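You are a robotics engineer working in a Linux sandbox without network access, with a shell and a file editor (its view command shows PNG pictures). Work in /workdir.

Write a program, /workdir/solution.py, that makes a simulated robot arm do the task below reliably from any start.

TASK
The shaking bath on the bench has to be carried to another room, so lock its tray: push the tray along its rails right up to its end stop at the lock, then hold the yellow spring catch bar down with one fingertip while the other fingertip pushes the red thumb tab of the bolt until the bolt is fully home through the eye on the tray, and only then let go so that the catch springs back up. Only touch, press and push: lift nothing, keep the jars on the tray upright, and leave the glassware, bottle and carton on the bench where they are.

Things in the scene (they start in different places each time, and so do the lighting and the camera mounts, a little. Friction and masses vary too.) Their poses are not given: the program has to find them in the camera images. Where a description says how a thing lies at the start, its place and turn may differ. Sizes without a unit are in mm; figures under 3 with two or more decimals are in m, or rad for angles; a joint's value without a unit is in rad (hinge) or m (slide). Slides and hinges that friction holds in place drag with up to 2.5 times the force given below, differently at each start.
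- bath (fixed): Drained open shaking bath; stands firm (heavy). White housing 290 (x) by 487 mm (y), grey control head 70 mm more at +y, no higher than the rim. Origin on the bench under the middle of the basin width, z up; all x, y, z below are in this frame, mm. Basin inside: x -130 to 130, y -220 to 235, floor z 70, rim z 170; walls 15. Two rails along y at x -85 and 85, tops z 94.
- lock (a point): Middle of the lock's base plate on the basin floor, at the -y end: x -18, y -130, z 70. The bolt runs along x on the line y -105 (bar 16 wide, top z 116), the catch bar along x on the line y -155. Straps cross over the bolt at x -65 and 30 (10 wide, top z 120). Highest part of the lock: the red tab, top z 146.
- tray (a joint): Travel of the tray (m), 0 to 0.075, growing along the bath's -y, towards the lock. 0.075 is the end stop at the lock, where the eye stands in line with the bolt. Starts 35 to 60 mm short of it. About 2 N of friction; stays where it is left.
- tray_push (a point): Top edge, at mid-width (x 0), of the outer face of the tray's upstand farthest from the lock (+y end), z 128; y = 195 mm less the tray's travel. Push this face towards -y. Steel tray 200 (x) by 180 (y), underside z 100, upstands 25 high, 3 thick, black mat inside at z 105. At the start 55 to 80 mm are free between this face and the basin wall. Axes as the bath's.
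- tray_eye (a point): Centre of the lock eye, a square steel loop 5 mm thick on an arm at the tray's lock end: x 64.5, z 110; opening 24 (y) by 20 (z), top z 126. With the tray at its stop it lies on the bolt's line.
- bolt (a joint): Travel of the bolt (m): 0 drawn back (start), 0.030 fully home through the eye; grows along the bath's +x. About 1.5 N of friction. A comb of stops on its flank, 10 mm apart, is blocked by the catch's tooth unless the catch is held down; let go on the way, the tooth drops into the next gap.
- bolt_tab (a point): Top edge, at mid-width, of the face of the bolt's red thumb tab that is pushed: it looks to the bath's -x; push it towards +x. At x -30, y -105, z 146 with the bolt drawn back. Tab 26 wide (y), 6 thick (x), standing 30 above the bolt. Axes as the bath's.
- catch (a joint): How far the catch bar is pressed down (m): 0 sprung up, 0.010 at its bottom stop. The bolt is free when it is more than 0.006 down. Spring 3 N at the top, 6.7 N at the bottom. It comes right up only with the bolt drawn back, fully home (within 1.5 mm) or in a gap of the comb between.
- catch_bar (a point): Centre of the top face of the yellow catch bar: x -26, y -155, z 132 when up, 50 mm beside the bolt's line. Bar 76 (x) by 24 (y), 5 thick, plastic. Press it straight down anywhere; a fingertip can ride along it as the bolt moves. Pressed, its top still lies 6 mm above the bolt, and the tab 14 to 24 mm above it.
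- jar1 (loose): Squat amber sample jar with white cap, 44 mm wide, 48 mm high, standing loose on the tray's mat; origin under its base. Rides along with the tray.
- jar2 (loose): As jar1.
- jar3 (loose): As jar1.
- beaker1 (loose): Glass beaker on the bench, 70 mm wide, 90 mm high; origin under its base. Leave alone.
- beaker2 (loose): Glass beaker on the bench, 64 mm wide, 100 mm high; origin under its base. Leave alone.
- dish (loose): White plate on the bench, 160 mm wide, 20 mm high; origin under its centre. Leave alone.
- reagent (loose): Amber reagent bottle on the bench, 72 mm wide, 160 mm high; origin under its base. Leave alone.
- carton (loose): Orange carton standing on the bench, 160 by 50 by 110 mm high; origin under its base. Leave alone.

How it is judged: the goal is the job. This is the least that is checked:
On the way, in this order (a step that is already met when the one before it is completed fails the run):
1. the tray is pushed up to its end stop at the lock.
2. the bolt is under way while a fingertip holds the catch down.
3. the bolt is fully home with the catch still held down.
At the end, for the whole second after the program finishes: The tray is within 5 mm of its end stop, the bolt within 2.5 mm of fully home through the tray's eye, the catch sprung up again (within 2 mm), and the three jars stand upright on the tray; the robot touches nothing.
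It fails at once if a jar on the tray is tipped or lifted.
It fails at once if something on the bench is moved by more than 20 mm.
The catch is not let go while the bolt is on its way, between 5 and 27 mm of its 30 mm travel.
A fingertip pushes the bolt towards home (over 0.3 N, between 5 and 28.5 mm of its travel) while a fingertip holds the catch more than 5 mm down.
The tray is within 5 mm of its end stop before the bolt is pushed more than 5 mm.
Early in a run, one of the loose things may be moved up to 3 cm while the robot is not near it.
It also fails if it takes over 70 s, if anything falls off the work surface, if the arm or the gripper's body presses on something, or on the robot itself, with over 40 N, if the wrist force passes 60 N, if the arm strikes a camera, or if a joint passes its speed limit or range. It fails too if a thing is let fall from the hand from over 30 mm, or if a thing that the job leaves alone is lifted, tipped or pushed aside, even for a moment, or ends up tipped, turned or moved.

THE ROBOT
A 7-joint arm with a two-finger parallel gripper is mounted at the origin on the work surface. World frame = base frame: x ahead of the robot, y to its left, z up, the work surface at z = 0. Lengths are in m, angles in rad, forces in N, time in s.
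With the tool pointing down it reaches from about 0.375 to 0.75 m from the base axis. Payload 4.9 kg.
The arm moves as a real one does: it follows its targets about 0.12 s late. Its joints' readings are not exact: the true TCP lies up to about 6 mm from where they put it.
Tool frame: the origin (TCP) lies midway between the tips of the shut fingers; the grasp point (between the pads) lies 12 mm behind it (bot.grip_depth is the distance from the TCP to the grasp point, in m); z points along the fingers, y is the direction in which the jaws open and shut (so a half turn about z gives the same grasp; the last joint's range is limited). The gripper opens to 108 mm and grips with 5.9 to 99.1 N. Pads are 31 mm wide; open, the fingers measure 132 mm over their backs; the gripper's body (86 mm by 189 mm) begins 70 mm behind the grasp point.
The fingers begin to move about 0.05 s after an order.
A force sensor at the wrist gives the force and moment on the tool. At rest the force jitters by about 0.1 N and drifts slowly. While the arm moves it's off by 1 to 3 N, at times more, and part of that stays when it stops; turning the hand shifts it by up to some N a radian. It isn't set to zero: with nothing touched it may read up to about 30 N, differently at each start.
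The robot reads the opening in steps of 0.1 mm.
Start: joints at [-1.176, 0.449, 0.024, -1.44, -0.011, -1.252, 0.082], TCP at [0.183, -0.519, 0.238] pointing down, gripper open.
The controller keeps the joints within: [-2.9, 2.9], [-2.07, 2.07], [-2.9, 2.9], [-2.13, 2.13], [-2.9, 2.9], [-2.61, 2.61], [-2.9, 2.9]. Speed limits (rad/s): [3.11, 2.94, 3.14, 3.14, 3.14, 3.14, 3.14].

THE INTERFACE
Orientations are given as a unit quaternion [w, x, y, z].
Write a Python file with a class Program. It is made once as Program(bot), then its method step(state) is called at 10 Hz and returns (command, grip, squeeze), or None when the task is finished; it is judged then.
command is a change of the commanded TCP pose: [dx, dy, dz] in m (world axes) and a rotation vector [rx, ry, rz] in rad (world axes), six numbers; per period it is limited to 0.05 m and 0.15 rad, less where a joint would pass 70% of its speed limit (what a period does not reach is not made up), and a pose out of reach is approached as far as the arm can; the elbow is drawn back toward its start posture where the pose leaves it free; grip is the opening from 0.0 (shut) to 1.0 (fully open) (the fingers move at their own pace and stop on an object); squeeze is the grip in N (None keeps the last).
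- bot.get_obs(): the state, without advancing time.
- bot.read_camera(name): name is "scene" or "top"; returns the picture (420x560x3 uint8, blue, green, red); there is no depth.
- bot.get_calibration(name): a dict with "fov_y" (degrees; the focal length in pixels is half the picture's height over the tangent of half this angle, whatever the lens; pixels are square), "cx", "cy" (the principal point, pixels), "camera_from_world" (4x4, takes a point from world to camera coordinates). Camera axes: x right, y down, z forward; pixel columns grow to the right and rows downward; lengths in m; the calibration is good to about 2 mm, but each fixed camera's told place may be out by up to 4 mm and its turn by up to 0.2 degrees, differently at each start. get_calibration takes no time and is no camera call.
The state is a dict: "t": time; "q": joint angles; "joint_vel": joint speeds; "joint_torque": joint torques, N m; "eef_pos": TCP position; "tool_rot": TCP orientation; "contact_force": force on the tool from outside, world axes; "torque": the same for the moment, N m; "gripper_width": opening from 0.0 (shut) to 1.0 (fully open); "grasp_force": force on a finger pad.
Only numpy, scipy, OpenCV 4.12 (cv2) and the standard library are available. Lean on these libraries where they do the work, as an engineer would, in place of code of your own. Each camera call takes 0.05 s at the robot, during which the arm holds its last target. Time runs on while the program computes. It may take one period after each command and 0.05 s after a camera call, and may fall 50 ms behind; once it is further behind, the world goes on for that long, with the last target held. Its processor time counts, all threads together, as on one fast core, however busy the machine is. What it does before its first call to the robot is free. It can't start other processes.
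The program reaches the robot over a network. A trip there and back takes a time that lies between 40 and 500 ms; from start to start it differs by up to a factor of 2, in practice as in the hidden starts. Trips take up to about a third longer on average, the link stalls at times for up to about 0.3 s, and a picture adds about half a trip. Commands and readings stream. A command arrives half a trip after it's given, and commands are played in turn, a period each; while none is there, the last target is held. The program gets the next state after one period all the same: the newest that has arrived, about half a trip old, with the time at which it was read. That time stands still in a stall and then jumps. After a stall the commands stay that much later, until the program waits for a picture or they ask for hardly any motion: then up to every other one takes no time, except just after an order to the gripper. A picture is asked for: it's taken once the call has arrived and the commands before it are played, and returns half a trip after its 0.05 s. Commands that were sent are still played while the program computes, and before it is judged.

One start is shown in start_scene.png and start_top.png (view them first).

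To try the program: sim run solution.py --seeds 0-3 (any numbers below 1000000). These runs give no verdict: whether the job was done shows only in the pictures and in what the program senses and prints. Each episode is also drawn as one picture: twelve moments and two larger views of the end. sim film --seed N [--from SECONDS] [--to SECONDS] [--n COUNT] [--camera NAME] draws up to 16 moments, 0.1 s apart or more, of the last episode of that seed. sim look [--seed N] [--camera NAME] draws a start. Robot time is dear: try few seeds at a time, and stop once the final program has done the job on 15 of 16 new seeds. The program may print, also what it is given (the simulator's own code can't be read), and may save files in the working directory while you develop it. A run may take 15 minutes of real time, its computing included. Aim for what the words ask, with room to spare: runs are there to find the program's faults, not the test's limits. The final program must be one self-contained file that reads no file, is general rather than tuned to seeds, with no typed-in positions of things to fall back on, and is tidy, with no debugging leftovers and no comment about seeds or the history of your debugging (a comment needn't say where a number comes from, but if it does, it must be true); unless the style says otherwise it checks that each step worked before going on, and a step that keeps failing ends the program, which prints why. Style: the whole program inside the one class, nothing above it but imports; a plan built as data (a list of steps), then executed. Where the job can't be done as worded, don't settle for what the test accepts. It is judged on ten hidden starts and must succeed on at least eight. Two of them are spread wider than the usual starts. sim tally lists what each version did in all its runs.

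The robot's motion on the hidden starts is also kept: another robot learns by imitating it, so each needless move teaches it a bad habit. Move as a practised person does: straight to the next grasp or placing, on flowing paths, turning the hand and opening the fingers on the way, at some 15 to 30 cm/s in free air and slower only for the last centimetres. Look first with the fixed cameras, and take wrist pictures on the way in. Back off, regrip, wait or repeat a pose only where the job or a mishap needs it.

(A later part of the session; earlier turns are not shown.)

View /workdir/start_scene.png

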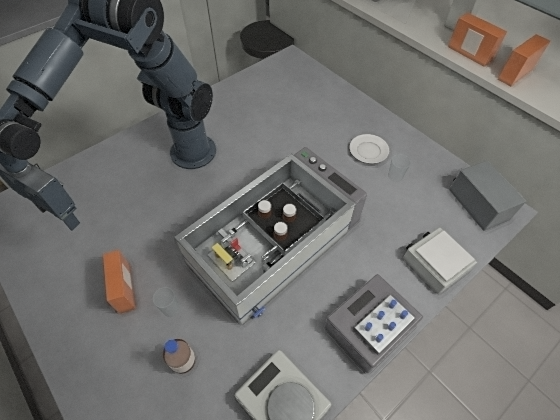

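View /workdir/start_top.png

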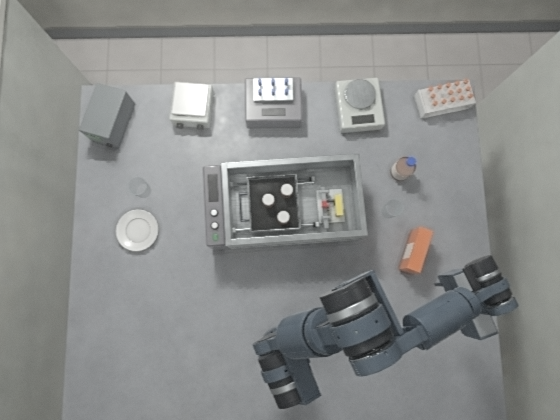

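```bash
cd /workdir; cat > solution.py <<'E'
import cv2
import numpy as np
from scipy import ndimage, optimize
from scipy.interpolate import BPoly
from scipy.spatial.transform import Rotation, Slerp


class Program:
    """Locks the tray of the shaking bath."""

    DT = 0.1
    RIM_Z = 0.170
    BASIN = (-0.130, 0.130, -0.220, 0.235)
    HOUSING = (-0.145, 0.145, -0.235, 0.250)
    TRAY_TOP_Z = 0.128
    TRAY_STOP_Y = 0.120
    BAR = np.array([-0.026, -0.155, 0.132])
    TAB = np.array([-0.030, -0.105, 0.146])
    BOLT_TRAVEL = 0.030
    CATCH_TRAVEL = 0.010
    FINGER_WIDTH = 0.031
    FINGER_THICKNESS = 0.012
    FULL_OPENING = 0.108

    class Failed(Exception):
        """A step did not work."""

    def __init__(self, bot):
        self.bot = bot
        self.runner = self.run()

    def step(self, state):
        self.state = state
        return next(self.runner, None)

    def run(self):
        self.target = np.array(self.state["eef_pos"])
        self.rot = Rotation.from_quat(self.state["tool_rot"], scalar_first=True)
        self.grip = 1.0
        self.locate()
        W = lambda *p: self.to_world(self.pose, p)
        ax = lambda *p: W(*p) - W(0, 0, 0)
        rot = Rotation.from_euler("xz", [np.pi, self.pose[2]])
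        gap = (self.face_y + 0.235) / 2
        self.grip = 0
        self.tag = 'approach'
        yield from self.glide([self.target + [0.2, 0.15, 0.02], W(0, gap - 0.05, 0.25), W(0, gap, 0.25), W(0, gap, 0.24), W(0, gap, 0.112)], 0.28, rot)
        self.tag = 'push'
        yield from self.glide([W(0, 0.145, 0.112)], 0.05)
        self.tag = 'creep'
        f0 = self.state["contact_force"]
        for _ in range(80):
            if (self.state["contact_force"] - f0) @ ax(0, 1, 0) > 12: break
            yield self.command(self.target + ax(0, -0.0005, 0))
        self.tag = 'hold'
        for _ in range(8): yield self.command(self.target)
        dy = (self.state["eef_pos"] - W(0, 0.132, 0)) @ ax(0, 1, 0)
        print('dy', dy)
        self.tag = 'over'
        yield from self.glide([W(0, 0.15, 0.112), W(0, 0.15, 0.19)], 0.2)
        self.grip = 0.038 / 0.108
        yield from self.glide([W(0, 0.15, 0.22), W(-0.058, -0.13 + dy, 0.24), W(-0.058, -0.13 + dy, 0.22), W(-0.058, -0.13 + dy, 0.145)], 0.25)
        self.tag = 'down'
        f0 = self.state["contact_force"]
        for _ in range(80):
            if (self.state["contact_force"] - f0)[2] > 12: break
            yield self.command(self.target + [0, 0, -0.0005])
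        self.tag = 'hold'
        for _ in range(8): yield self.command(self.target)
        z = self.state["eef_pos"][2] + 0.0012
        yield from self.glide([np.r_[self.target[:2], z]], 0.02)
        for _ in range(8): yield self.command(self.target)
        self.tag = 'bolt'
        f0 = self.state["contact_force"]
        for i in range(120):
            if (self.state["contact_force"] - f0) @ ax(-1, 0, 0) > 20: break
            yield self.command(self.target + ax(0.001 if i < 30 else 0.0005, 0, 0))
        self.tag = 'hold'
        for _ in range(8): yield self.command(self.target)
        self.tag = 'up'
        yield from self.glide([self.target + [0, 0, 0.015]], 0.03)
        yield from self.glide([self.target + [0, 0, 0.08]], 0.2)
        for _ in range(8): yield self.command(self.target)

    def command(self, target, rot=None):
        rot = self.rot if rot is None else rot
        change = np.r_[target - self.target, (rot * self.rot.inv()).as_rotvec()]
        self.target, self.rot = np.array(target), rot
        return change, self.grip, 20.0

    def glide(self, points, speed, rot=None):
        curve = BPoly(np.array([self.target, *points])[:, None], [0, 1])(np.linspace(0, 1, 200))
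        s = np.r_[0, np.cumsum(np.linalg.norm(np.diff(curve, axis=0), axis=1))]
        n = int(np.ceil(1.5 * s[-1] / speed / self.DT))
        turn = Slerp([0, 1], Rotation.concatenate([self.rot, self.rot if rot is None else rot]))
        for u in np.linspace(0, 1, n + 1)[1:]:
            u = u * u * (3 - 2 * u)
            yield self.command(np.array([np.interp(u * s[-1], s, c) for c in curve.T]), turn(min(1, u / 0.8)))

    @staticmethod
    def to_world(pose, points):
        c, s = np.cos(pose[2]), np.sin(pose[2])
        return np.asarray(points, float) @ np.array([[c, s, 0], [-s, c, 0], [0, 0, 1]]) + [pose[0], pose[1], 0]

    def locate(self):
        import sys; sys.path.insert(0, '/workdir')
E
python3 - <<'E'
s=open('/workdir/solution.py').read()
s=s[:s.index("    def locate(self):")]+'''    def look(self, name):
        """Takes a picture; returns its projection matrix and the channels that are searched."""
        image = self.bot.read_camera(name)
        cal = self.bot.get_calibration(name)
        focal = image.shape[0] / 2 / np.tan(np.radians(cal["fov_y"]) / 2)
        intrinsics = np.array([[focal, 0, cal["cx"]], [0, focal, cal["cy"]], [0, 0, 1]])
        blue, green, red = cv2.split(image.astype(np.float32))
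        grey = np.log(cv2.cvtColor(image, cv2.COLOR_BGR2GRAY).astype(np.float32) + 20)
        return {
            "projection": intrinsics @ np.asarray(cal["camera_from_world"])[:3],
            "hsv": cv2.cvtColor(image, cv2.COLOR_BGR2HSV),
            "grey": cv2.GaussianBlur(grey, (0, 0), 0.6),
            "yellow": np.clip(np.minimum(red, green) - blue, 0, None) / 60,
            "red": np.clip(red - np.maximum(green, blue), 0, None) / 60,
        }

    def sample(self, view, channel, pose, points):
        """Reads a channel at points of the bath's frame."""
        h = self.to_world(pose, points) @ view["projection"][:, :3].T + view["projection"][:, 3]
        pixels = [h[..., 1] / h[..., 2], h[..., 0] / h[..., 2]]
        return ndimage.map_coordinates(view[channel], pixels, order=1, mode="nearest")

    @staticmethod
    def outline(x0, x1, y0, y1, z, pieces=1):
        """Points just inside and just outside a level rectangle: [side, piece, point, xyz]."""
        corners = np.array([[x0, y0, z], [x1, y0, z], [x1, y1, z], [x0, y1, z]])
        along = np.roll(corners, -1, axis=0) - corners
        points = corners[:, None] + np.linspace(0.08, 0.92, 12 * pieces)[:, None] * along[:, None]
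        out = np.cross(along, [0, 0, 1])
        out = 0.0025 * out[:, None] / np.linalg.norm(out, axis=1)[:, None, None]
        return np.array([points - out, points + out]).reshape(2, 4 * pieces, 12, 3)

    def contrast(self, view, channel, pose, outline):
        """Inside less outside, for each piece of an outline."""
        inside, outside = self.sample(view, channel, pose, outline)
        return (inside - outside).mean(axis=-1)

    def yellow_patches(self, view):
        """Where the bar-sized yellow patches lie (world x, y), if at the catch bar's height."""
        mask = cv2.inRange(view["hsv"], (17, 55, 90), (38, 255, 255))
        _, _, stats, centres = cv2.connectedComponentsWithStats(mask)
        p = view["projection"]
        plane = np.linalg.inv(np.c_[p[:, :2], p[:, 2] * self.BAR[2] + p[:, 3]])
        found = [plane @ [*c, 1] for c, area in zip(centres, stats[:, cv2.CC_STAT_AREA]) if 40 < area < 600]
        return [h[:2] / h[2] for h in found]

    def pose_from_bar(self, x, y, yaw):
        """The bath's pose (x, y, yaw) that puts the catch bar's centre at x, y."""
        return np.r_[[x, y] - self.to_world((0, 0, yaw), self.BAR)[:2], yaw]

    def fit_bath(self, view, bar, yaw):
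        """Refines a rough pose until the outlines of the catch bar and the rim match the picture."""
        x, y, z = self.BAR
        bar_outline = self.outline(x - 0.038, x + 0.038, y - 0.012, y + 0.012, z)
        rim = np.concatenate([self.outline(*r, self.RIM_Z, 4) for r in (self.BASIN, self.HOUSING)], axis=1)

        def bar_match(guess):
            return self.contrast(view, "yellow", self.pose_from_bar(*guess), bar_outline).mean()

        def mismatch(guess):
            edges = np.abs(self.contrast(view, "grey", self.pose_from_bar(*guess), rim))
            return -np.sqrt(edges + 0.01).mean() - 0.6 * bar_match(guess)

        shifts = np.linspace(-0.012, 0.012, 13)
        x, y, _ = max(((bar[0] + dx, bar[1] + dy, yaw) for dx in shifts for dy in shifts), key=bar_match)
        guess = np.array(min(((x, y, yaw + turn) for turn in np.radians(np.arange(-8, 8, 0.5))), key=mismatch))
        simplex = guess + np.r_[np.zeros((1, 3)), np.diag([0.002, 0.002, 0.01])]
        fit = optimize.minimize(mismatch, guess, method="Nelder-Mead",
                                options={"initial_simplex": simplex, "xatol": 2e-4, "fatol": 1e-3})
        return self.pose_from_bar(*fit.x)

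    def tray_face(self, view, pose):
        """The y of the tray's pushed face, from the outline of its dark inside."""
        inside = self.outline(-0.097, 0.097, -0.177, -0.003, self.TRAY_TOP_Z)
        return min(np.arange(0.110, 0.196, 0.001),
                   key=lambda y: self.contrast(view, "grey", pose, inside + [0, y, 0]).mean())

    def locate(self):
        views = [self.look("top"), self.look("scene")]
        pairs = [(a, b) for a in self.yellow_patches(views[0]) for b in self.yellow_patches(views[1])]
        bars = min(pairs, key=lambda pair: np.linalg.norm(pair[0] - pair[1]))
        mat = [(x, y, 0.105) for x in np.linspace(-0.09, 0.09, 10) for y in np.linspace(0.01, 0.145, 8)]
        yaw = min(np.radians(np.arange(-180, 180, 3)),
                  key=lambda a: self.sample(views[0], "grey", self.pose_from_bar(*bars[0], a), mat).mean())
        self.poses = [self.fit_bath(view, bar, yaw) for view, bar in zip(views, bars)]
        self.pose = np.mean(self.poses, axis=0)
        self.face_y = np.mean([self.tray_face(v, p) for v, p in zip(views, self.poses)])
'''
open('/workdir/exp.py','w').write(s)
E
rm solution.py
cat > logtail.py <<'E'

import pickle, time
_P=Program
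class Program(_P):
    def __init__(s,bot):
        s.log=[];s.pics=[];s.tag=''
        class B:
            def __getattr__(_,n): return getattr(bot,n)
            def read_camera(_,n):
                im=bot.read_camera(n);s.pics.append((n,im,bot.get_calibration(n)));return im
        _P.__init__(s,B())
    def step(s,st):
        r=_P.step(s,st)
        s.log.append((s.tag,dict(st),s.target.copy()))
        if r is None:
            s.pics.append(('scene',s.bot.read_camera('scene'),s.bot.get_calibration('scene'))) if len(s.pics)<3 else 0
            pickle.dump(dict(log=s.log,pose=getattr(s,'pose',None),poses=getattr(s,'poses',None),face=getattr(s,'face_y',None),pics=s.pics),open('/workdir/logs/%d.pkl'%time.time_ns(),'wb'))
        return r
E
mkdir -p logs; cat exp.py logtail.py > dev.py
cat > plot.py <<'E'
import pickle,sys,glob,numpy as np
f=sorted(glob.glob('logs/*.pkl'))[int(sys.argv[1])]
d=pickle.load(open(f,'rb'));p=d['pose'];c,s=np.cos(p[2]),np.sin(p[2]);R=np.array([[c,-s,0],[s,c,0],[0,0,1]]);o=np.r_[p[:2],0]
print(f,p,d['face']);f0=d['log'][0][1]['contact_force']
np.set_printoptions(formatter={'float':lambda v:'%6.1f'%v})
for i,(tag,st,tg) in enumerate(d['log']):
    if len(sys.argv)>2 and not int(sys.argv[2])<=i<int(sys.argv[3]): continue
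    print(i,tag[:8],'%.2f'%st['t'],(tg-o)@R*1e3,(st['eef_pos']-o)@R*1e3,(st['contact_force']-f0)@R,'%.0f'%(st['gripper_width']*108))
E
sim run dev.py --seeds 0; python3 plot.py -1
```

```text
seed 0: ran (28.95 s, 0.05 s of it while the program computed)
  peaks (forces smoothed over 0.04 s; joint_speed as a share of its limit): {'wrist_N': 36.36, 'joint_speed': 0.16}
  printed:
    dy -0.00461115735232274
seed 0 drawn, picture: /workdir/pics/film_13_0.png
1 run
logs/1799214264117036000.pkl [ 0.49582387 -0.00425505 -0.34377693] 0.15950000000000003
0 approach 0.00 [-120.7 -588.8  238.2] [-121.3 -589.8  238.1] [   0.0    0.0    0.0] 108
1 approach 0.72 [-119.0 -586.1  238.4] [-121.3 -589.8  238.1] [  -0.0    0.0    0.0] 108
2 approach 0.80 [-116.2 -581.6  238.8] [-121.3 -589.8  238.1] [  -0.1   -0.0    0.2] 108
3 approach 0.91 [-112.4 -575.3  239.4] [-121.3 -589.8  238.1] [  -0.0   -0.2   -0.0] 104
4 approach 1.00 [-107.9 -567.3  240.0] [-120.8 -589.3  238.2] [   0.0   -0.2   -0.3] 94
5 approach 1.11 [-102.9 -557.6  240.7] [-119.1 -586.4  238.5] [  -0.3   -0.1   -0.3] 79
6 approach 1.21 [ -97.4 -546.1  241.5] [-116.2 -581.6  239.0] [   0.0    0.5   -0.4] 66
7 approach 1.31 [ -91.6 -533.1  242.3] [-112.3 -575.3  239.7] [  -1.4   -0.4   -0.4] 53
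8 approach 1.40 [ -85.6 -518.4  243.1] [-108.3 -568.0  240.3] [  -0.6    0.7   -0.5] 41
9 approach 1.52 [ -79.6 -502.3  243.9] [-102.4 -556.6  241.2] [  -0.1    0.6   -0.2] 25
10 approach 1.62 [ -73.6 -484.7  244.7] [ -96.8 -545.1  241.9] [  -0.6    0.2    0.4] 12
11 approach 1.71 [ -67.7 -465.8  245.4] [ -91.6 -533.2  242.7] [   0.2    0.2   -0.3] 2
12 approach 1.80 [ -62.0 -445.6  246.2] [ -86.1 -519.9  243.4] [  -1.0   -0.1   -0.4] 0
13 approach 1.91 [ -56.4 -424.3  246.8] [ -79.6 -502.5  244.3] [   0.4   -0.5    0.1] 0
14 approach 2.01 [ -51.1 -402.0  247.4] [ -73.6 -485.0  245.1] [   0.5   -0.6    0.0] 0
15 approach 2.12 [ -46.0 -378.6  248.0] [ -67.2 -464.6  246.0] [  -0.7   -0.8    0.8] 0
16 approach 2.22 [ -41.2 -354.5  248.5] [ -61.5 -444.4  246.7] [  -1.0   -1.4    0.3] 0
17 approach 2.32 [ -36.7 -329.5  249.0] [ -55.9 -423.1  247.4] [  -1.1    0.8    1.5] 0
18 approach 2.41 [ -32.4 -303.9  249.4] [ -51.0 -402.6  248.0] [   0.5    0.0   -0.4] 0
19 approach 2.52 [ -28.5 -277.8  249.7] [ -45.5 -377.4  248.6] [  -0.9   -0.9   -0.5] 0
20 approach 2.61 [ -24.8 -251.2  250.0] [ -41.1 -355.2  249.1] [  -0.3   -0.7   -0.5] 0
21 approach 2.71 [ -21.4 -224.2  250.1] [ -36.6 -330.4  249.6] [  -0.7    0.5   -1.1] 0
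22 approach 2.81 [ -18.3 -197.0  250.3] [ -32.3 -304.8  250.0] [   0.1   -0.2   -0.6] 0
23 approach 2.91 [ -15.5 -169.5  250.3] [ -28.4 -278.7  250.4] [   0.5   -0.6   -0.4] 0
24 approach 3.01 [ -13.0 -142.1  250.3] [ -24.7 -252.2  250.7] [  -1.3   -2.4    0.3] 0
25 approach 3.11 [ -10.7 -114.6  250.1] [ -21.4 -225.3  250.9] [   0.4    1.3   -0.3] 0
26 approach 3.20 [  -8.6  -87.3  249.9] [ -18.4 -200.4  251.0] [  -0.5   -1.0   -0.2] 0
27 approach 3.31 [  -6.9  -60.1  249.5] [ -15.4 -170.7  251.1] [   1.3   -1.0   -0.3] 0
28 approach 3.41 [  -5.3  -33.3  249.0] [ -13.2 -143.3  251.3] [  -1.2   -1.1    0.6] 0
29 approach 3.52 [  -4.0   -6.9  248.4] [ -10.8 -114.7  251.3] [   0.2    0.6   -1.0] 0
30 approach 3.61 [  -2.8   19.0  247.5] [  -9.0  -90.8  251.1] [  -0.7    0.2   -2.0] 0
31 approach 3.72 [  -1.9   44.3  246.4] [  -7.1  -61.5  250.7] [  -0.7   -0.9   -0.0] 0
32 approach 3.81 [  -1.2   68.9  244.9] [  -5.7  -36.9  250.3] [   0.4   -0.3   -0.5] 0
33 approach 3.91 [  -0.6   92.7  242.9] [  -4.4  -10.4  249.6] [   0.4    0.2   -0.7] 0
34 approach 3.99 [  -0.2  115.5  240.2] [  -3.4   11.3  248.9] [  -1.0    0.7    0.7] 0
35 approach 4.12 [   0.1  137.2  236.4] [  -2.3   43.1  247.6] [   0.6   -1.0    0.2] 0
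36 approach 4.20 [   0.2  157.4  230.6] [  -1.7   63.6  246.3] [   0.8   -0.9    1.0] 0
37 approach 4.31 [   0.2  174.9  221.6] [  -1.1   89.6  244.3] [  -0.4   -0.0   -0.3] 0
38 approach 4.40 [   0.1  187.3  207.9] [  -0.8  110.7  241.9] [  -1.5   -0.0    0.1] 0
39 approach 4.51 [   0.0  193.4  191.9] [  -0.5  134.5  237.9] [  -0.0    0.1   -0.4] 0
40 approach 4.61 [   0.0  195.8  176.2] [  -0.7  155.1  232.2] [  -0.3    0.5    0.5] 0
41 approach 4.71 [   0.0  196.7  161.9] [  -1.0  173.0  223.4] [  -0.6   -0.5    1.2] 0
42 approach 4.82 [   0.0  197.1  149.2] [  -0.8  186.6  208.9] [  -0.4    0.3   -0.4] 0
43 approach 4.92 [   0.0  197.2  138.3] [  -0.2  193.0  193.2] [   0.1    0.4    0.4] 0
44 approach 5.01 [   0.0  197.2  129.0] [  -0.2  195.3  178.8] [   0.5   -0.3   -0.1] 0
45 approach 5.12 [   0.0  197.2  121.7] [   0.0  196.4  163.4] [  -1.3   -0.4   -0.6] 0
46 approach 5.20 [   0.0  197.2  116.4] [   0.3  196.5  152.8] [   0.1   -1.1   -0.9] 0
47 approach 5.31 [   0.0  197.2  113.1] [   0.3  196.8  140.6] [   0.2   -0.7   -1.0] 0
48 approach 5.41 [   0.0  197.3  112.0] [   0.2  196.9  131.0] [  -1.1    0.2   -1.0] 0
49 push 5.51 [   0.0  196.7  112.0] [   0.1  197.0  123.5] [  -0.5   -0.8    0.0] 0
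50 push 5.62 [  -0.0  195.0  112.0] [   0.1  197.1  117.5] [  -0.9   -0.0    0.0] 0
51 push 5.72 [  -0.0  192.4  112.0] [   0.0  197.1  114.1] [  -0.0   -0.6   -0.1] 0
52 push 5.80 [   0.0  189.1  112.0] [  -0.1  197.0  112.8] [  -0.3   -0.0   -0.1] 0
53 push 5.91 [  -0.0  185.1  112.0] [  -0.2  196.4  112.4] [  -0.4   -0.1    0.1] 0
54 push 6.01 [  -0.0  180.7  112.0] [   0.1  195.2  112.3] [  -0.4    0.5    0.4] 0
55 push 6.12 [   0.0  176.0  112.0] [  -0.1  192.3  111.7] [  -0.7    0.2   -0.3] 0
56 push 6.22 [   0.0  171.1  112.0] [  -0.1  188.9  111.9] [  -0.2   -0.8    0.1] 0
57 push 6.31 [  -0.0  166.3  112.0] [  -0.2  185.7  112.1] [  -0.9   -0.4   -0.1] 0
58 push 6.41 [  -0.0  161.5  112.0] [  -0.3  181.5  112.3] [  -0.6   -0.0   -0.1] 0
59 push 6.51 [  -0.0  157.1  112.0] [  -0.2  176.7  112.4] [  -1.3   -0.7   -0.2] 0
60 push 6.62 [  -0.0  153.2  112.0] [  -0.1  171.3  112.4] [  -0.7    0.1   -0.0] 0
61 push 6.69 [   0.0  149.8  112.0] [  -0.0  167.6  112.4] [   0.4    0.4    0.2] 0
62 push 6.81 [   0.0  147.2  112.0] [  -0.0  163.8  112.4] [   0.0    5.1   -2.1] 0
63 push 6.92 [   0.0  145.6  112.0] [   0.0  158.9  112.4] [  -1.0    4.8   -0.8] 0
64 push 7.01 [  -0.0  145.0  112.0] [   0.0  155.1  112.5] [  -0.4    4.7   -1.2] 0
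65 creep 7.12 [  -0.0  144.5  112.0] [   0.1  151.1  112.5] [  -0.5    5.2   -0.9] 0
66 creep 7.21 [   0.0  144.0  112.0] [   0.1  148.3  112.4] [  -0.4    4.9   -0.9] 0
67 creep 7.31 [   0.0  143.5  112.0] [   0.1  146.1  112.5] [  -0.9    4.8   -0.2] 0
68 creep 7.41 [   0.0  143.0  112.0] [   0.1  144.8  112.4] [  -1.9    4.6    0.6] 0
69 creep 7.50 [   0.0  142.5  112.0] [   0.1  144.4  112.5] [  -1.0    4.7   -1.6] 0
70 creep 7.61 [   0.0  142.0  112.0] [   0.1  144.0  112.5] [  -0.2    5.0   -4.7] 0
71 creep 7.71 [   0.0  141.5  112.0] [   0.1  143.5  112.6] [  -0.1    5.1   -4.0] 0
72 creep 7.82 [   0.0  141.0  112.0] [   0.1  142.9  112.7] [   0.3    5.3   -3.3] 0
73 creep 7.90 [   0.0  140.5  112.0] [   0.1  142.5  112.6] [   0.2    5.2   -1.2] 0
74 creep 8.01 [   0.0  140.0  112.0] [   0.1  141.9  112.6] [   0.4    4.8    0.2] 0
75 creep 8.09 [   0.0  139.5  112.0] [   0.1  141.4  112.6] [   0.3    5.1    1.3] 0
76 creep 8.21 [   0.0  139.0  112.0] [   0.1  140.9  112.6] [   0.0    5.0    2.2] 0
77 creep 8.32 [   0.0  138.5  112.0] [   0.1  140.5  112.6] [  -0.0    4.9    3.1] 0
78 creep 8.42 [   0.0  138.0  112.0] [   0.1  140.0  112.6] [  -0.3    4.8    3.5] 0
79 creep 8.52 [   0.0  137.5  112.0] [   0.1  139.6  112.6] [  -0.7    4.9    3.6] 0
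80 creep 8.62 [   0.0  137.0  112.0] [   0.1  139.1  112.6] [  -0.8    4.5    3.5] 0
81 creep 8.72 [   0.0  136.5  112.0] [   0.2  138.7  112.6] [  -1.4    4.8    3.6] 0
82 creep 8.82 [   0.0  136.0  112.0] [   0.2  138.2  112.6] [  -1.6    4.9    3.6] 0
83 creep 8.90 [   0.0  135.5  112.0] [   0.1  137.8  112.6] [  -1.6    4.8    3.9] 0
84 creep 9.02 [   0.0  135.0  112.0] [   0.1  137.2  112.6] [  -1.7    4.7    4.6] 0
85 creep 9.11 [   0.0  134.5  112.0] [   0.1  136.7  112.6] [  -1.9    4.5    4.8] 0
86 creep 9.22 [   0.0  134.0  112.0] [   0.2  136.2  112.5] [  -1.7    4.5    4.9] 0
87 creep 9.31 [   0.0  133.5  112.0] [   0.2  135.7  112.5] [  -1.6    4.5    5.1] 0
88 creep 9.41 [   0.0  133.0  112.0] [   0.2  135.2  112.5] [  -1.5    4.8    4.7] 0
89 creep 9.45 [   0.0  132.5  112.0] [   0.2  135.1  112.5] [  -1.4    4.9    4.6] 0
90 creep 9.60 [   0.0  132.0  112.0] [   0.2  134.2  112.3] [  -0.6    4.7    4.9] 0
91 creep 9.71 [   0.0  131.5  112.0] [   0.2  133.5  112.2] [  -0.5    4.6    4.4] 0
92 creep 9.81 [   0.0  131.0  112.0] [   0.2  133.0  112.1] [  -0.1    4.5    4.6] 0
93 creep 9.90 [   0.0  130.5  112.0] [   0.2  132.5  112.0] [  -0.0    4.8    4.6] 0
94 creep 9.99 [   0.0  130.0  112.0] [   0.2  132.1  112.0] [   0.3    4.8    4.1] 0
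95 creep 10.11 [   0.0  129.5  112.0] [   0.2  131.5  112.0] [   0.9    4.8    3.1] 0
96 creep 10.20 [   0.0  129.0  112.0] [   0.2  131.0  112.1] [   0.9    4.9    2.9] 0
97 creep 10.31 [   0.0  128.5  112.0] [   0.2  130.5  112.0] [   1.1    4.6    2.9] 0
98 creep 10.42 [   0.0  128.0  112.0] [   0.2  129.9  112.0] [   0.9    4.9    3.2] 0
99 creep 10.51 [   0.0  127.5  112.0] [   0.2  129.5  112.1] [   1.0    4.9    3.1] 0
100 creep 10.59 [   0.0  127.0  112.0] [   0.2  129.1  112.1] [   1.0    5.0    3.2] 0
101 creep 10.72 [   0.0  126.5  112.0] [   0.2  128.4  112.0] [   1.1    4.8    3.4] 0
102 creep 10.79 [   0.0  126.0  112.0] [   0.2  128.0  112.1] [   0.7    4.5    3.1] 0
103 creep 10.91 [   0.0  125.5  112.0] [   0.2  127.5  112.1] [   1.1    5.0    3.3] 0
104 creep 11.02 [   0.0  125.0  112.0] [   0.2  127.5  112.1] [   0.9    7.0    2.8] 0
105 creep 11.11 [   0.0  124.5  112.0] [   0.2  127.5  112.1] [   0.7    8.1    2.5] 0
106 creep 11.22 [   0.0  124.0  112.0] [   0.2  127.4  112.1] [   0.5    9.7    2.0] 0
107 creep 11.31 [   0.0  123.5  112.0] [   0.2  127.4  112.1] [   0.6   10.8    1.9] 0
108 creep 11.41 [   0.0  123.0  112.0] [   0.2  127.5  112.1] [   0.8   12.1    1.6] 0
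109 creep 11.51 [   0.0  122.5  112.0] [   0.2  127.4  112.1] [   0.6   13.6    1.3] 0
110 creep 11.61 [   0.0  122.0  112.0] [   0.2  127.4  112.1] [   0.5   14.9    1.2] 0
111 creep 11.71 [   0.0  121.5  112.0] [   0.2  127.4  112.2] [   0.6   16.3    1.0] 0
112 hold 11.81 [   0.0  121.5  112.0] [   0.2  127.4  112.2] [   0.6   17.7    0.7] 0
113 hold 11.91 [   0.0  121.5  112.0] [   0.2  127.4  112.2] [   0.7   19.0    0.5] 0
114 hold 11.99 [   0.0  121.5  112.0] [   0.2  127.4  112.2] [   0.7   20.3    0.3] 0
115 hold 12.11 [   0.0  121.5  112.0] [   0.2  127.4  112.2] [   0.8   21.4   -0.4] 0
116 hold 12.22 [   0.0  121.5  112.0] [   0.2  127.4  112.2] [   0.9   21.7   -1.3] 0
117 hold 12.32 [   0.0  121.5  112.0] [   0.2  127.4  112.2] [   1.4   21.7   -2.9] 0
118 hold 12.41 [   0.0  121.5  112.0] [   0.2  127.4  112.2] [   1.6   21.7   -4.1] 0
119 hold 12.52 [   0.0  121.5  112.0] [   0.2  127.4  112.3] [   2.2   21.9   -5.7] 0
120 over 12.61 [   0.0  126.4  112.6] [   0.2  127.4  112.3] [   2.5   21.9   -6.7] 0
121 over 12.71 [   0.0  136.8  119.9] [   0.2  127.4  112.3] [   2.8   22.0   -7.9] 0
122 over 12.79 [   0.0  144.3  135.8] [   0.2  127.4  112.3] [   3.1   22.2   -9.0] 0
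123 over 12.90 [   0.0  148.1  154.6] [   0.2  127.4  112.3] [   4.1   17.0   -7.6] 0
124 over 13.02 [   0.0  149.6  172.1] [  -0.6  127.5  113.4] [   1.1    0.4   -2.0] 0
125 over 13.10 [   0.0  150.0  185.0] [  -1.4  130.8  118.1] [  -0.6   -0.1   -1.6] 0
126 over 13.21 [  -0.0  150.0  190.0] [  -0.9  139.8  131.4] [   0.2    0.0   -0.6] 0
127 over 13.30 [  -0.1  149.4  192.2] [  -0.9  145.0  147.4] [   0.5    0.5   -1.0] 0
128 over 13.41 [  -1.0  144.8  196.6] [  -0.4  147.7  166.9] [   0.0    0.6    0.2] 0
129 over 13.51 [  -2.9  135.7  201.0] [  -0.1  148.7  180.9] [  -0.9    0.4    0.7] 0
130 over 13.61 [  -5.5  122.9  205.2] [  -0.2  149.4  188.3] [  -0.5   -0.0    0.2] 3
131 over 13.72 [  -8.7  107.1  209.0] [  -0.8  148.5  191.5] [  -0.6    0.4   -0.7] 15
132 over 13.81 [ -12.5   88.7  212.4] [  -1.2  145.5  195.1] [  -0.6    0.1    0.1] 27
133 over 13.91 [ -16.7   68.3  215.4] [  -2.8  137.4  199.7] [  -0.5   -0.2    0.0] 36
134 over 14.01 [ -21.1   46.2  218.0] [  -5.1  124.8  204.4] [  -0.5    0.0    0.8] 38
135 over 14.11 [ -25.9   23.0  219.9] [  -8.3  109.3  208.6] [  -0.3    0.5    0.8] 38
136 over 14.20 [ -30.7   -0.9  221.2] [ -11.4   93.2  212.0] [  -0.6    0.6    0.1] 38
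137 over 14.31 [ -35.7  -25.0  221.5] [ -15.7   71.6  215.5] [  -0.9    0.8    0.6] 38
138 over 14.42 [ -40.5  -49.0  220.7] [ -20.5   48.1  218.4] [   0.1    0.0   -0.3] 38
139 over 14.51 [ -45.3  -72.1  218.4] [ -24.8   27.1  220.3] [  -0.3    0.3    1.4] 38
140 over 14.62 [ -49.7  -93.8  213.9] [ -30.0    1.4  221.8] [  -0.5   -0.6    0.0] 38
141 over 14.70 [ -53.6 -112.9  205.8] [ -34.1  -18.7  222.3] [  -0.4    0.1   -0.7] 38
142 over 14.80 [ -56.3 -126.4  193.0] [ -39.0  -42.6  221.9] [  -0.6   -0.2    1.1] 38
143 over 14.91 [ -57.6 -132.5  177.7] [ -44.1  -67.8  219.8] [  -1.2   -1.6   -0.7] 38
144 over 15.00 [ -57.9 -134.3  164.1] [ -48.2  -88.0  216.1] [  -0.8   -1.1   -0.2] 38
145 over 15.11 [ -58.0 -134.6  153.8] [ -52.4 -109.0  208.3] [  -1.3   -0.1    1.1] 38
146 over 15.21 [ -58.0 -134.6  147.3] [ -55.3 -123.6  197.4] [  -0.9   -1.5    0.8] 38
147 over 15.31 [ -58.0 -134.6  145.0] [ -57.1 -131.8  183.2] [  -1.5   -1.2   -0.6] 38
148 down 15.41 [ -58.0 -134.6  144.5] [ -58.1 -134.9  169.3] [  -0.2   -0.9    0.6] 38
149 down 15.52 [ -58.0 -134.6  144.0] [ -58.6 -136.1  157.3] [  -1.2   -0.8   -0.4] 38
150 down 15.62 [ -58.0 -134.6  143.5] [ -58.4 -135.6  150.0] [   0.6    0.1   -0.0] 38
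151 down 15.71 [ -58.0 -134.6  143.0] [ -58.2 -135.1  146.7] [  -0.0    0.2    0.2] 38
152 down 15.82 [ -58.0 -134.6  142.5] [ -57.9 -134.8  145.6] [  -0.4   -0.1    0.1] 38
153 down 15.90 [ -58.0 -134.6  142.0] [ -57.8 -134.7  145.1] [  -0.5   -0.1   -0.0] 38
154 down 16.01 [ -58.0 -134.6  141.5] [ -57.8 -134.7  144.4] [  -0.7   -0.0    0.3] 38
155 down 16.11 [ -58.0 -134.6  141.0] [ -57.9 -134.7  143.7] [  -0.5   -0.1    0.1] 38
156 down 16.22 [ -58.0 -134.6  140.5] [ -57.9 -134.7  143.0] [  -0.5   -0.2    0.1] 38
157 down 16.32 [ -58.0 -134.6  140.0] [ -58.0 -134.7  142.5] [  -0.6   -0.1    0.2] 38
158 down 16.40 [ -58.0 -134.6  139.5] [ -58.0 -134.7  142.1] [  -0.8   -0.5    0.2] 38
159 down 16.52 [ -58.0 -134.6  139.0] [ -58.0 -134.7  141.5] [  -0.6    0.0    0.2] 38
160 down 16.61 [ -58.0 -134.6  138.5] [ -58.0 -134.7  141.0] [  -0.4   -0.1   -0.0] 38
161 down 16.71 [ -58.0 -134.6  138.0] [ -58.0 -134.7  140.5] [  -0.6    0.1    0.1] 38
162 down 16.80 [ -58.0 -134.6  137.5] [ -58.0 -134.7  140.0] [  -0.4   -0.0    0.1] 38
163 down 16.91 [ -58.0 -134.6  137.0] [ -58.0 -134.7  139.5] [  -0.2   -0.2    0.1] 38
164 down 17.01 [ -58.0 -134.6  136.5] [ -58.0 -134.7  139.0] [  -0.2   -0.4    0.1] 38
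165 down 17.11 [ -58.0 -134.6  136.0] [ -58.0 -134.7  138.5] [  -0.4   -0.1    0.5] 38
166 down 17.20 [ -58.0 -134.6  135.5] [ -58.0 -134.7  138.0] [  -0.3   -0.3    0.1] 38
167 down 17.31 [ -58.0 -134.6  135.0] [ -58.0 -134.7  137.5] [  -0.6   -0.3   -0.0] 38
168 down 17.41 [ -58.0 -134.6  134.5] [ -58.0 -134.7  137.0] [  -0.3   -0.3   -0.2] 38
169 down 17.51 [ -58.0 -134.6  134.0] [ -58.0 -134.7  136.5] [  -0.4   -0.6   -0.2] 38
170 down 17.60 [ -58.0 -134.6  133.5] [ -58.0 -134.7  136.0] [  -0.5   -0.4   -0.5] 38
171 down 17.70 [ -58.0 -134.6  133.0] [ -58.0 -134.7  135.5] [  -0.7   -0.4   -0.2] 38
172 down 17.82 [ -58.0 -134.6  132.5] [ -58.0 -134.7  134.9] [  -0.6   -0.3    0.0] 38
173 down 17.91 [ -58.0 -134.6  132.0] [ -58.0 -134.7  134.5] [  -0.6   -0.0   -0.2] 38
174 down 18.01 [ -58.0 -134.6  131.5] [ -58.0 -134.7  134.0] [  -0.6   -0.1    0.1] 38
175 down 18.11 [ -58.0 -134.6  131.0] [ -58.0 -134.7  133.5] [  -0.5   -0.1    0.1] 38
176 down 18.20 [ -58.0 -134.6  130.5] [ -58.0 -134.7  133.0] [  -0.5   -0.4   -0.2] 38
177 down 18.32 [ -58.0 -134.6  130.0] [ -58.0 -134.7  132.4] [  -0.3   -0.3    0.0] 38
178 down 18.41 [ -58.0 -134.6  129.5] [ -58.0 -134.7  131.9] [  -0.4   -0.4    0.2] 38
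179 down 18.50 [ -58.0 -134.6  129.0] [ -57.9 -134.7  131.5] [  -0.4   -0.5    0.2] 38
180 down 18.61 [ -58.0 -134.6  128.5] [ -58.0 -134.7  131.0] [  -0.5   -0.2    0.2] 38
181 down 18.71 [ -58.0 -134.6  128.0] [ -58.0 -134.7  130.5] [  -0.5   -0.1    0.2] 38
182 down 18.81 [ -58.0 -134.6  127.5] [ -58.0 -134.7  130.0] [  -0.5    0.1    0.7] 38
183 down 18.92 [ -58.0 -134.6  127.0] [ -58.0 -134.7  129.5] [  -0.9   -0.0    2.8] 38
184 down 19.01 [ -58.0 -134.6  126.5] [ -58.0 -134.7  129.1] [  -1.0   -0.4    2.7] 38
185 down 19.11 [ -58.0 -134.6  126.0] [ -58.0 -134.7  128.5] [  -0.9   -0.4    3.2] 38
186 down 19.21 [ -58.0 -134.6  125.5] [ -58.0 -134.7  128.0] [  -1.2   -0.1    3.4] 38
187 down 19.32 [ -58.0 -134.6  125.0] [ -58.0 -134.7  127.5] [  -1.2   -0.3    3.3] 38
188 down 19.42 [ -58.0 -134.6  124.5] [ -58.0 -134.7  127.0] [  -1.2   -0.3    3.6] 38
189 down 19.51 [ -58.0 -134.6  124.0] [ -58.0 -134.7  126.5] [  -1.1   -0.3    3.9] 38
190 down 19.59 [ -58.0 -134.6  123.5] [ -58.0 -134.8  126.1] [  -1.2    0.0    3.9] 38
191 down 19.72 [ -58.0 -134.6  123.0] [ -58.0 -134.7  125.4] [  -1.4   -0.3    4.5] 38
192 down 19.81 [ -58.0 -134.6  122.5] [ -58.0 -134.7  125.0] [  -1.2   -0.3    4.4] 38
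193 down 19.90 [ -58.0 -134.6  122.0] [ -58.0 -134.7  124.5] [  -1.7   -0.5    4.6] 38
194 down 20.01 [ -58.0 -134.6  121.5] [ -58.0 -134.7  124.0] [  -1.6   -0.3    4.7] 38
195 down 20.11 [ -58.0 -134.6  121.0] [ -58.0 -134.7  123.5] [  -1.2   -0.5    5.0] 38
196 down 20.21 [ -58.0 -134.6  120.5] [ -58.0 -134.7  123.0] [  -1.7   -0.4    5.2] 38
197 down 20.31 [ -58.0 -134.6  120.0] [ -58.0 -134.7  122.5] [  -1.7   -0.3    5.2] 38
198 down 20.40 [ -58.0 -134.6  119.5] [ -58.0 -134.7  122.0] [  -1.7   -0.6    5.5] 38
199 down 20.51 [ -58.0 -134.6  119.0] [ -58.0 -134.7  121.5] [  -1.6   -0.6    5.5] 38
200 down 20.62 [ -58.0 -134.6  118.5] [ -58.0 -134.7  121.0] [  -1.4   -0.4    5.6] 38
201 down 20.71 [ -58.0 -134.6  118.0] [ -58.0 -134.8  120.5] [  -1.6   -0.3    5.6] 38
202 down 20.81 [ -58.0 -134.6  117.5] [ -58.0 -134.7  120.0] [  -1.9   -0.5    6.1] 38
203 down 20.91 [ -58.0 -134.6  117.0] [ -58.0 -134.8  119.6] [  -2.7   -0.5   11.6] 38
204 hold 21.02 [ -58.0 -134.6  117.0] [ -58.0 -134.8  119.4] [  -4.3   -0.0   17.7] 38
205 hold 21.11 [ -58.0 -134.6  117.0] [ -58.0 -134.9  119.2] [  -5.2    0.2   23.2] 38
206 hold 21.21 [ -58.0 -134.6  117.0] [ -57.9 -134.9  119.1] [  -6.7    0.4   29.1] 38
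207 hold 21.31 [ -58.0 -134.6  117.0] [ -57.9 -135.0  118.9] [  -7.9    0.7   33.9] 38
208 hold 21.42 [ -58.0 -134.6  117.0] [ -57.9 -135.0  118.9] [  -8.2    0.8   34.8] 38
209 hold 21.52 [ -58.0 -134.6  117.0] [ -57.9 -135.0  118.9] [  -8.2    0.7   35.1] 38
210 hold 21.61 [ -58.0 -134.6  117.0] [ -57.9 -135.0  118.8] [  -8.3    0.8   34.9] 38
211 hold 21.72 [ -58.0 -134.6  117.0] [ -57.9 -135.0  118.9] [  -8.0    0.9   35.0] 38
212 hold 21.81 [ -58.0 -134.6  117.8] [ -57.9 -135.0  118.9] [  -8.2    0.8   35.0] 38
213 hold 21.91 [ -58.0 -134.6  119.3] [ -57.9 -135.0  118.9] [  -8.2    0.8   35.0] 38
214 hold 22.01 [ -58.0 -134.6  120.1] [ -57.9 -135.0  118.9] [  -8.2    0.8   35.0] 38
215 hold 22.10 [ -58.0 -134.6  120.1] [ -57.9 -135.0  118.9] [  -8.3    0.8   35.1] 38
216 hold 22.21 [ -58.0 -134.6  120.1] [ -57.9 -135.0  118.9] [  -6.3    1.4   33.4] 38
217 hold 22.31 [ -58.0 -134.6  120.1] [ -58.0 -134.9  119.4] [  -3.6    2.1   18.6] 38
218 hold 22.41 [ -58.0 -134.6  120.1] [ -58.0 -134.8  119.7] [  -1.6    1.5   10.2] 38
219 hold 22.52 [ -58.0 -134.6  120.1] [ -58.0 -134.8  119.7] [  -1.2    1.6    9.0] 38
220 hold 22.62 [ -58.0 -134.6  120.1] [ -58.0 -134.8  119.7] [  -1.0    1.5    8.6] 38
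221 hold 22.71 [ -58.0 -134.6  120.1] [ -58.0 -134.8  119.7] [  -0.9    1.6    8.6] 38
222 hold 22.81 [ -58.0 -134.6  120.1] [ -58.1 -134.8  119.7] [  -1.1    1.4    8.6] 38
223 bolt 22.91 [ -57.0 -134.6  120.1] [ -58.1 -134.8  119.7] [  -1.1    1.5    8.5] 38
224 bolt 23.01 [ -56.0 -134.6  120.1] [ -58.0 -134.8  119.7] [  -1.1    1.5    8.6] 38
225 bolt 23.11 [ -55.0 -134.6  120.1] [ -58.0 -134.8  119.7] [  -1.0    1.5    8.5] 38
226 bolt 23.20 [ -54.0 -134.6  120.1] [ -58.0 -134.8  119.7] [  -1.6    1.0    7.8] 38
227 bolt 23.30 [ -53.0 -134.6  120.1] [ -58.0 -134.8  120.0] [  -3.3    0.1    6.3] 38
228 bolt 23.41 [ -52.0 -134.6  120.1] [ -57.9 -134.8  119.9] [  -5.8    0.5    6.3] 38
229 bolt 23.50 [ -51.0 -134.6  120.1] [ -57.8 -134.8  119.7] [  -8.3    1.1    8.8] 38
230 bolt 23.61 [ -50.0 -134.6  120.1] [ -57.7 -134.9  119.6] [ -11.2    1.3   11.4] 38
231 bolt 23.69 [ -49.0 -134.6  120.1] [ -57.6 -134.9  119.6] [ -14.0    1.3   13.6] 38
232 bolt 23.81 [ -48.0 -134.6  120.1] [ -57.4 -135.0  119.5] [ -17.0    2.0   16.5] 38
233 bolt 23.91 [ -47.0 -134.6  120.1] [ -57.3 -135.0  119.5] [ -19.7    2.3   19.0] 38
234 hold 24.01 [ -47.0 -134.6  120.1] [ -57.2 -135.1  119.4] [ -22.9    2.8   21.5] 38
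235 hold 24.06 [ -47.0 -134.6  120.1] [ -57.2 -135.1  119.4] [ -24.2    3.1   22.4] 38
236 hold 24.06 [ -47.0 -134.6  120.1] [ -57.2 -135.1  119.4] [ -24.2    3.1   22.4] 38
237 hold 24.32 [ -47.0 -134.6  120.1] [ -53.6 -135.2  119.6] [ -16.0   -0.8   16.6] 38
238 hold 24.42 [ -47.0 -134.6  120.1] [ -52.1 -135.1  119.6] [ -14.4   -1.0   14.9] 38
239 hold 24.52 [ -47.0 -134.6  120.1] [ -52.1 -135.2  119.6] [ -15.0   -0.9   15.8] 38
240 hold 24.59 [ -47.0 -134.6  120.1] [ -52.1 -135.2  119.6] [ -15.2   -0.8   16.1] 38
241 hold 24.72 [ -47.0 -134.6  120.1] [ -52.1 -135.2  119.5] [ -15.7   -0.9   16.1] 38
242 up 24.80 [ -47.0 -134.6  120.7] [ -52.1 -135.1  119.5] [ -15.9   -0.6   16.4] 38
243 up 24.91 [ -47.0 -134.6  122.4] [ -52.1 -135.2  119.5] [ -16.5   -0.9   16.7] 38
244 up 25.01 [ -47.0 -134.6  124.8] [ -52.1 -135.1  119.5] [ -16.6   -0.9   17.1] 38
245 up 25.11 [ -47.0 -134.6  127.6] [ -52.1 -135.2  119.5] [ -15.8   -0.6   16.6] 38
246 up 25.21 [ -47.0 -134.6  130.3] [ -52.0 -135.1  119.7] [ -11.7   -0.4   10.9] 38
247 up 25.31 [ -47.0 -134.6  132.7] [ -49.6 -134.9  121.1] [  -5.5   -0.8    5.6] 38
248 up 25.41 [ -47.0 -134.6  134.4] [ -49.3 -134.8  123.3] [  -5.2   -0.1    4.5] 38
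249 up 25.52 [ -47.0 -134.6  135.1] [ -48.4 -134.8  126.5] [  -3.5   -0.6    3.0] 38
250 up 25.61 [ -47.0 -134.6  139.5] [ -47.5 -134.7  129.5] [  -2.4   -0.8    2.2] 38
251 up 25.71 [ -47.0 -134.6  150.9] [ -47.1 -134.5  132.2] [  -2.6   -0.4   -1.5] 38
252 up 25.81 [ -47.0 -134.6  166.6] [ -47.1 -134.4  134.1] [  -2.3   -0.3   -1.4] 38
253 up 25.91 [ -47.0 -134.6  183.6] [ -47.1 -134.4  135.5] [  -1.5   -0.0   -1.3] 38
254 up 26.01 [ -47.0 -134.6  199.2] [ -47.1 -134.6  140.0] [  -1.0   -0.5   -0.8] 38
255 up 26.11 [ -47.0 -134.6  210.6] [ -46.9 -134.7  150.4] [   0.4   -0.7   -0.2] 38
256 up 26.20 [ -47.0 -134.6  215.1] [ -46.5 -134.6  164.0] [  -0.7   -1.0   -1.6] 38
257 up 26.31 [ -47.0 -134.6  215.1] [ -46.2 -134.5  182.0] [  -0.3   -0.0   -0.4] 38
258 up 26.42 [ -47.0 -134.6  215.1] [ -45.9 -134.7  198.8] [   0.5   -0.7    0.5] 38
259 up 26.52 [ -47.0 -134.6  215.1] [ -45.8 -134.8  210.1] [  -0.6    0.3    0.7] 38
260 up 26.61 [ -47.0 -134.6  215.1] [ -46.2 -134.5  214.7] [  -0.7   -0.1    0.9] 38
261 up 26.71 [ -47.0 -134.6  215.1] [ -46.8 -134.4  215.3] [  -0.6   -0.2   -0.3] 38
262 up 26.82 [ -47.0 -134.6  215.1] [ -47.1 -134.6  215.3] [  -0.4   -0.4   -0.3] 38
263 up 26.91 [ -47.0 -134.6  215.1] [ -47.0 -134.7  215.3] [  -0.5   -0.2   -0.3] 38
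264 up 26.92 [ -47.0 -134.6  215.1] [ -47.0 -134.7  215.3] [  -0.4   -0.3   -0.3] 38
265 up 26.92 [ -47.0 -134.6  215.1] [ -47.0 -134.7  215.3] [  -0.4   -0.3   -0.3] 38
```

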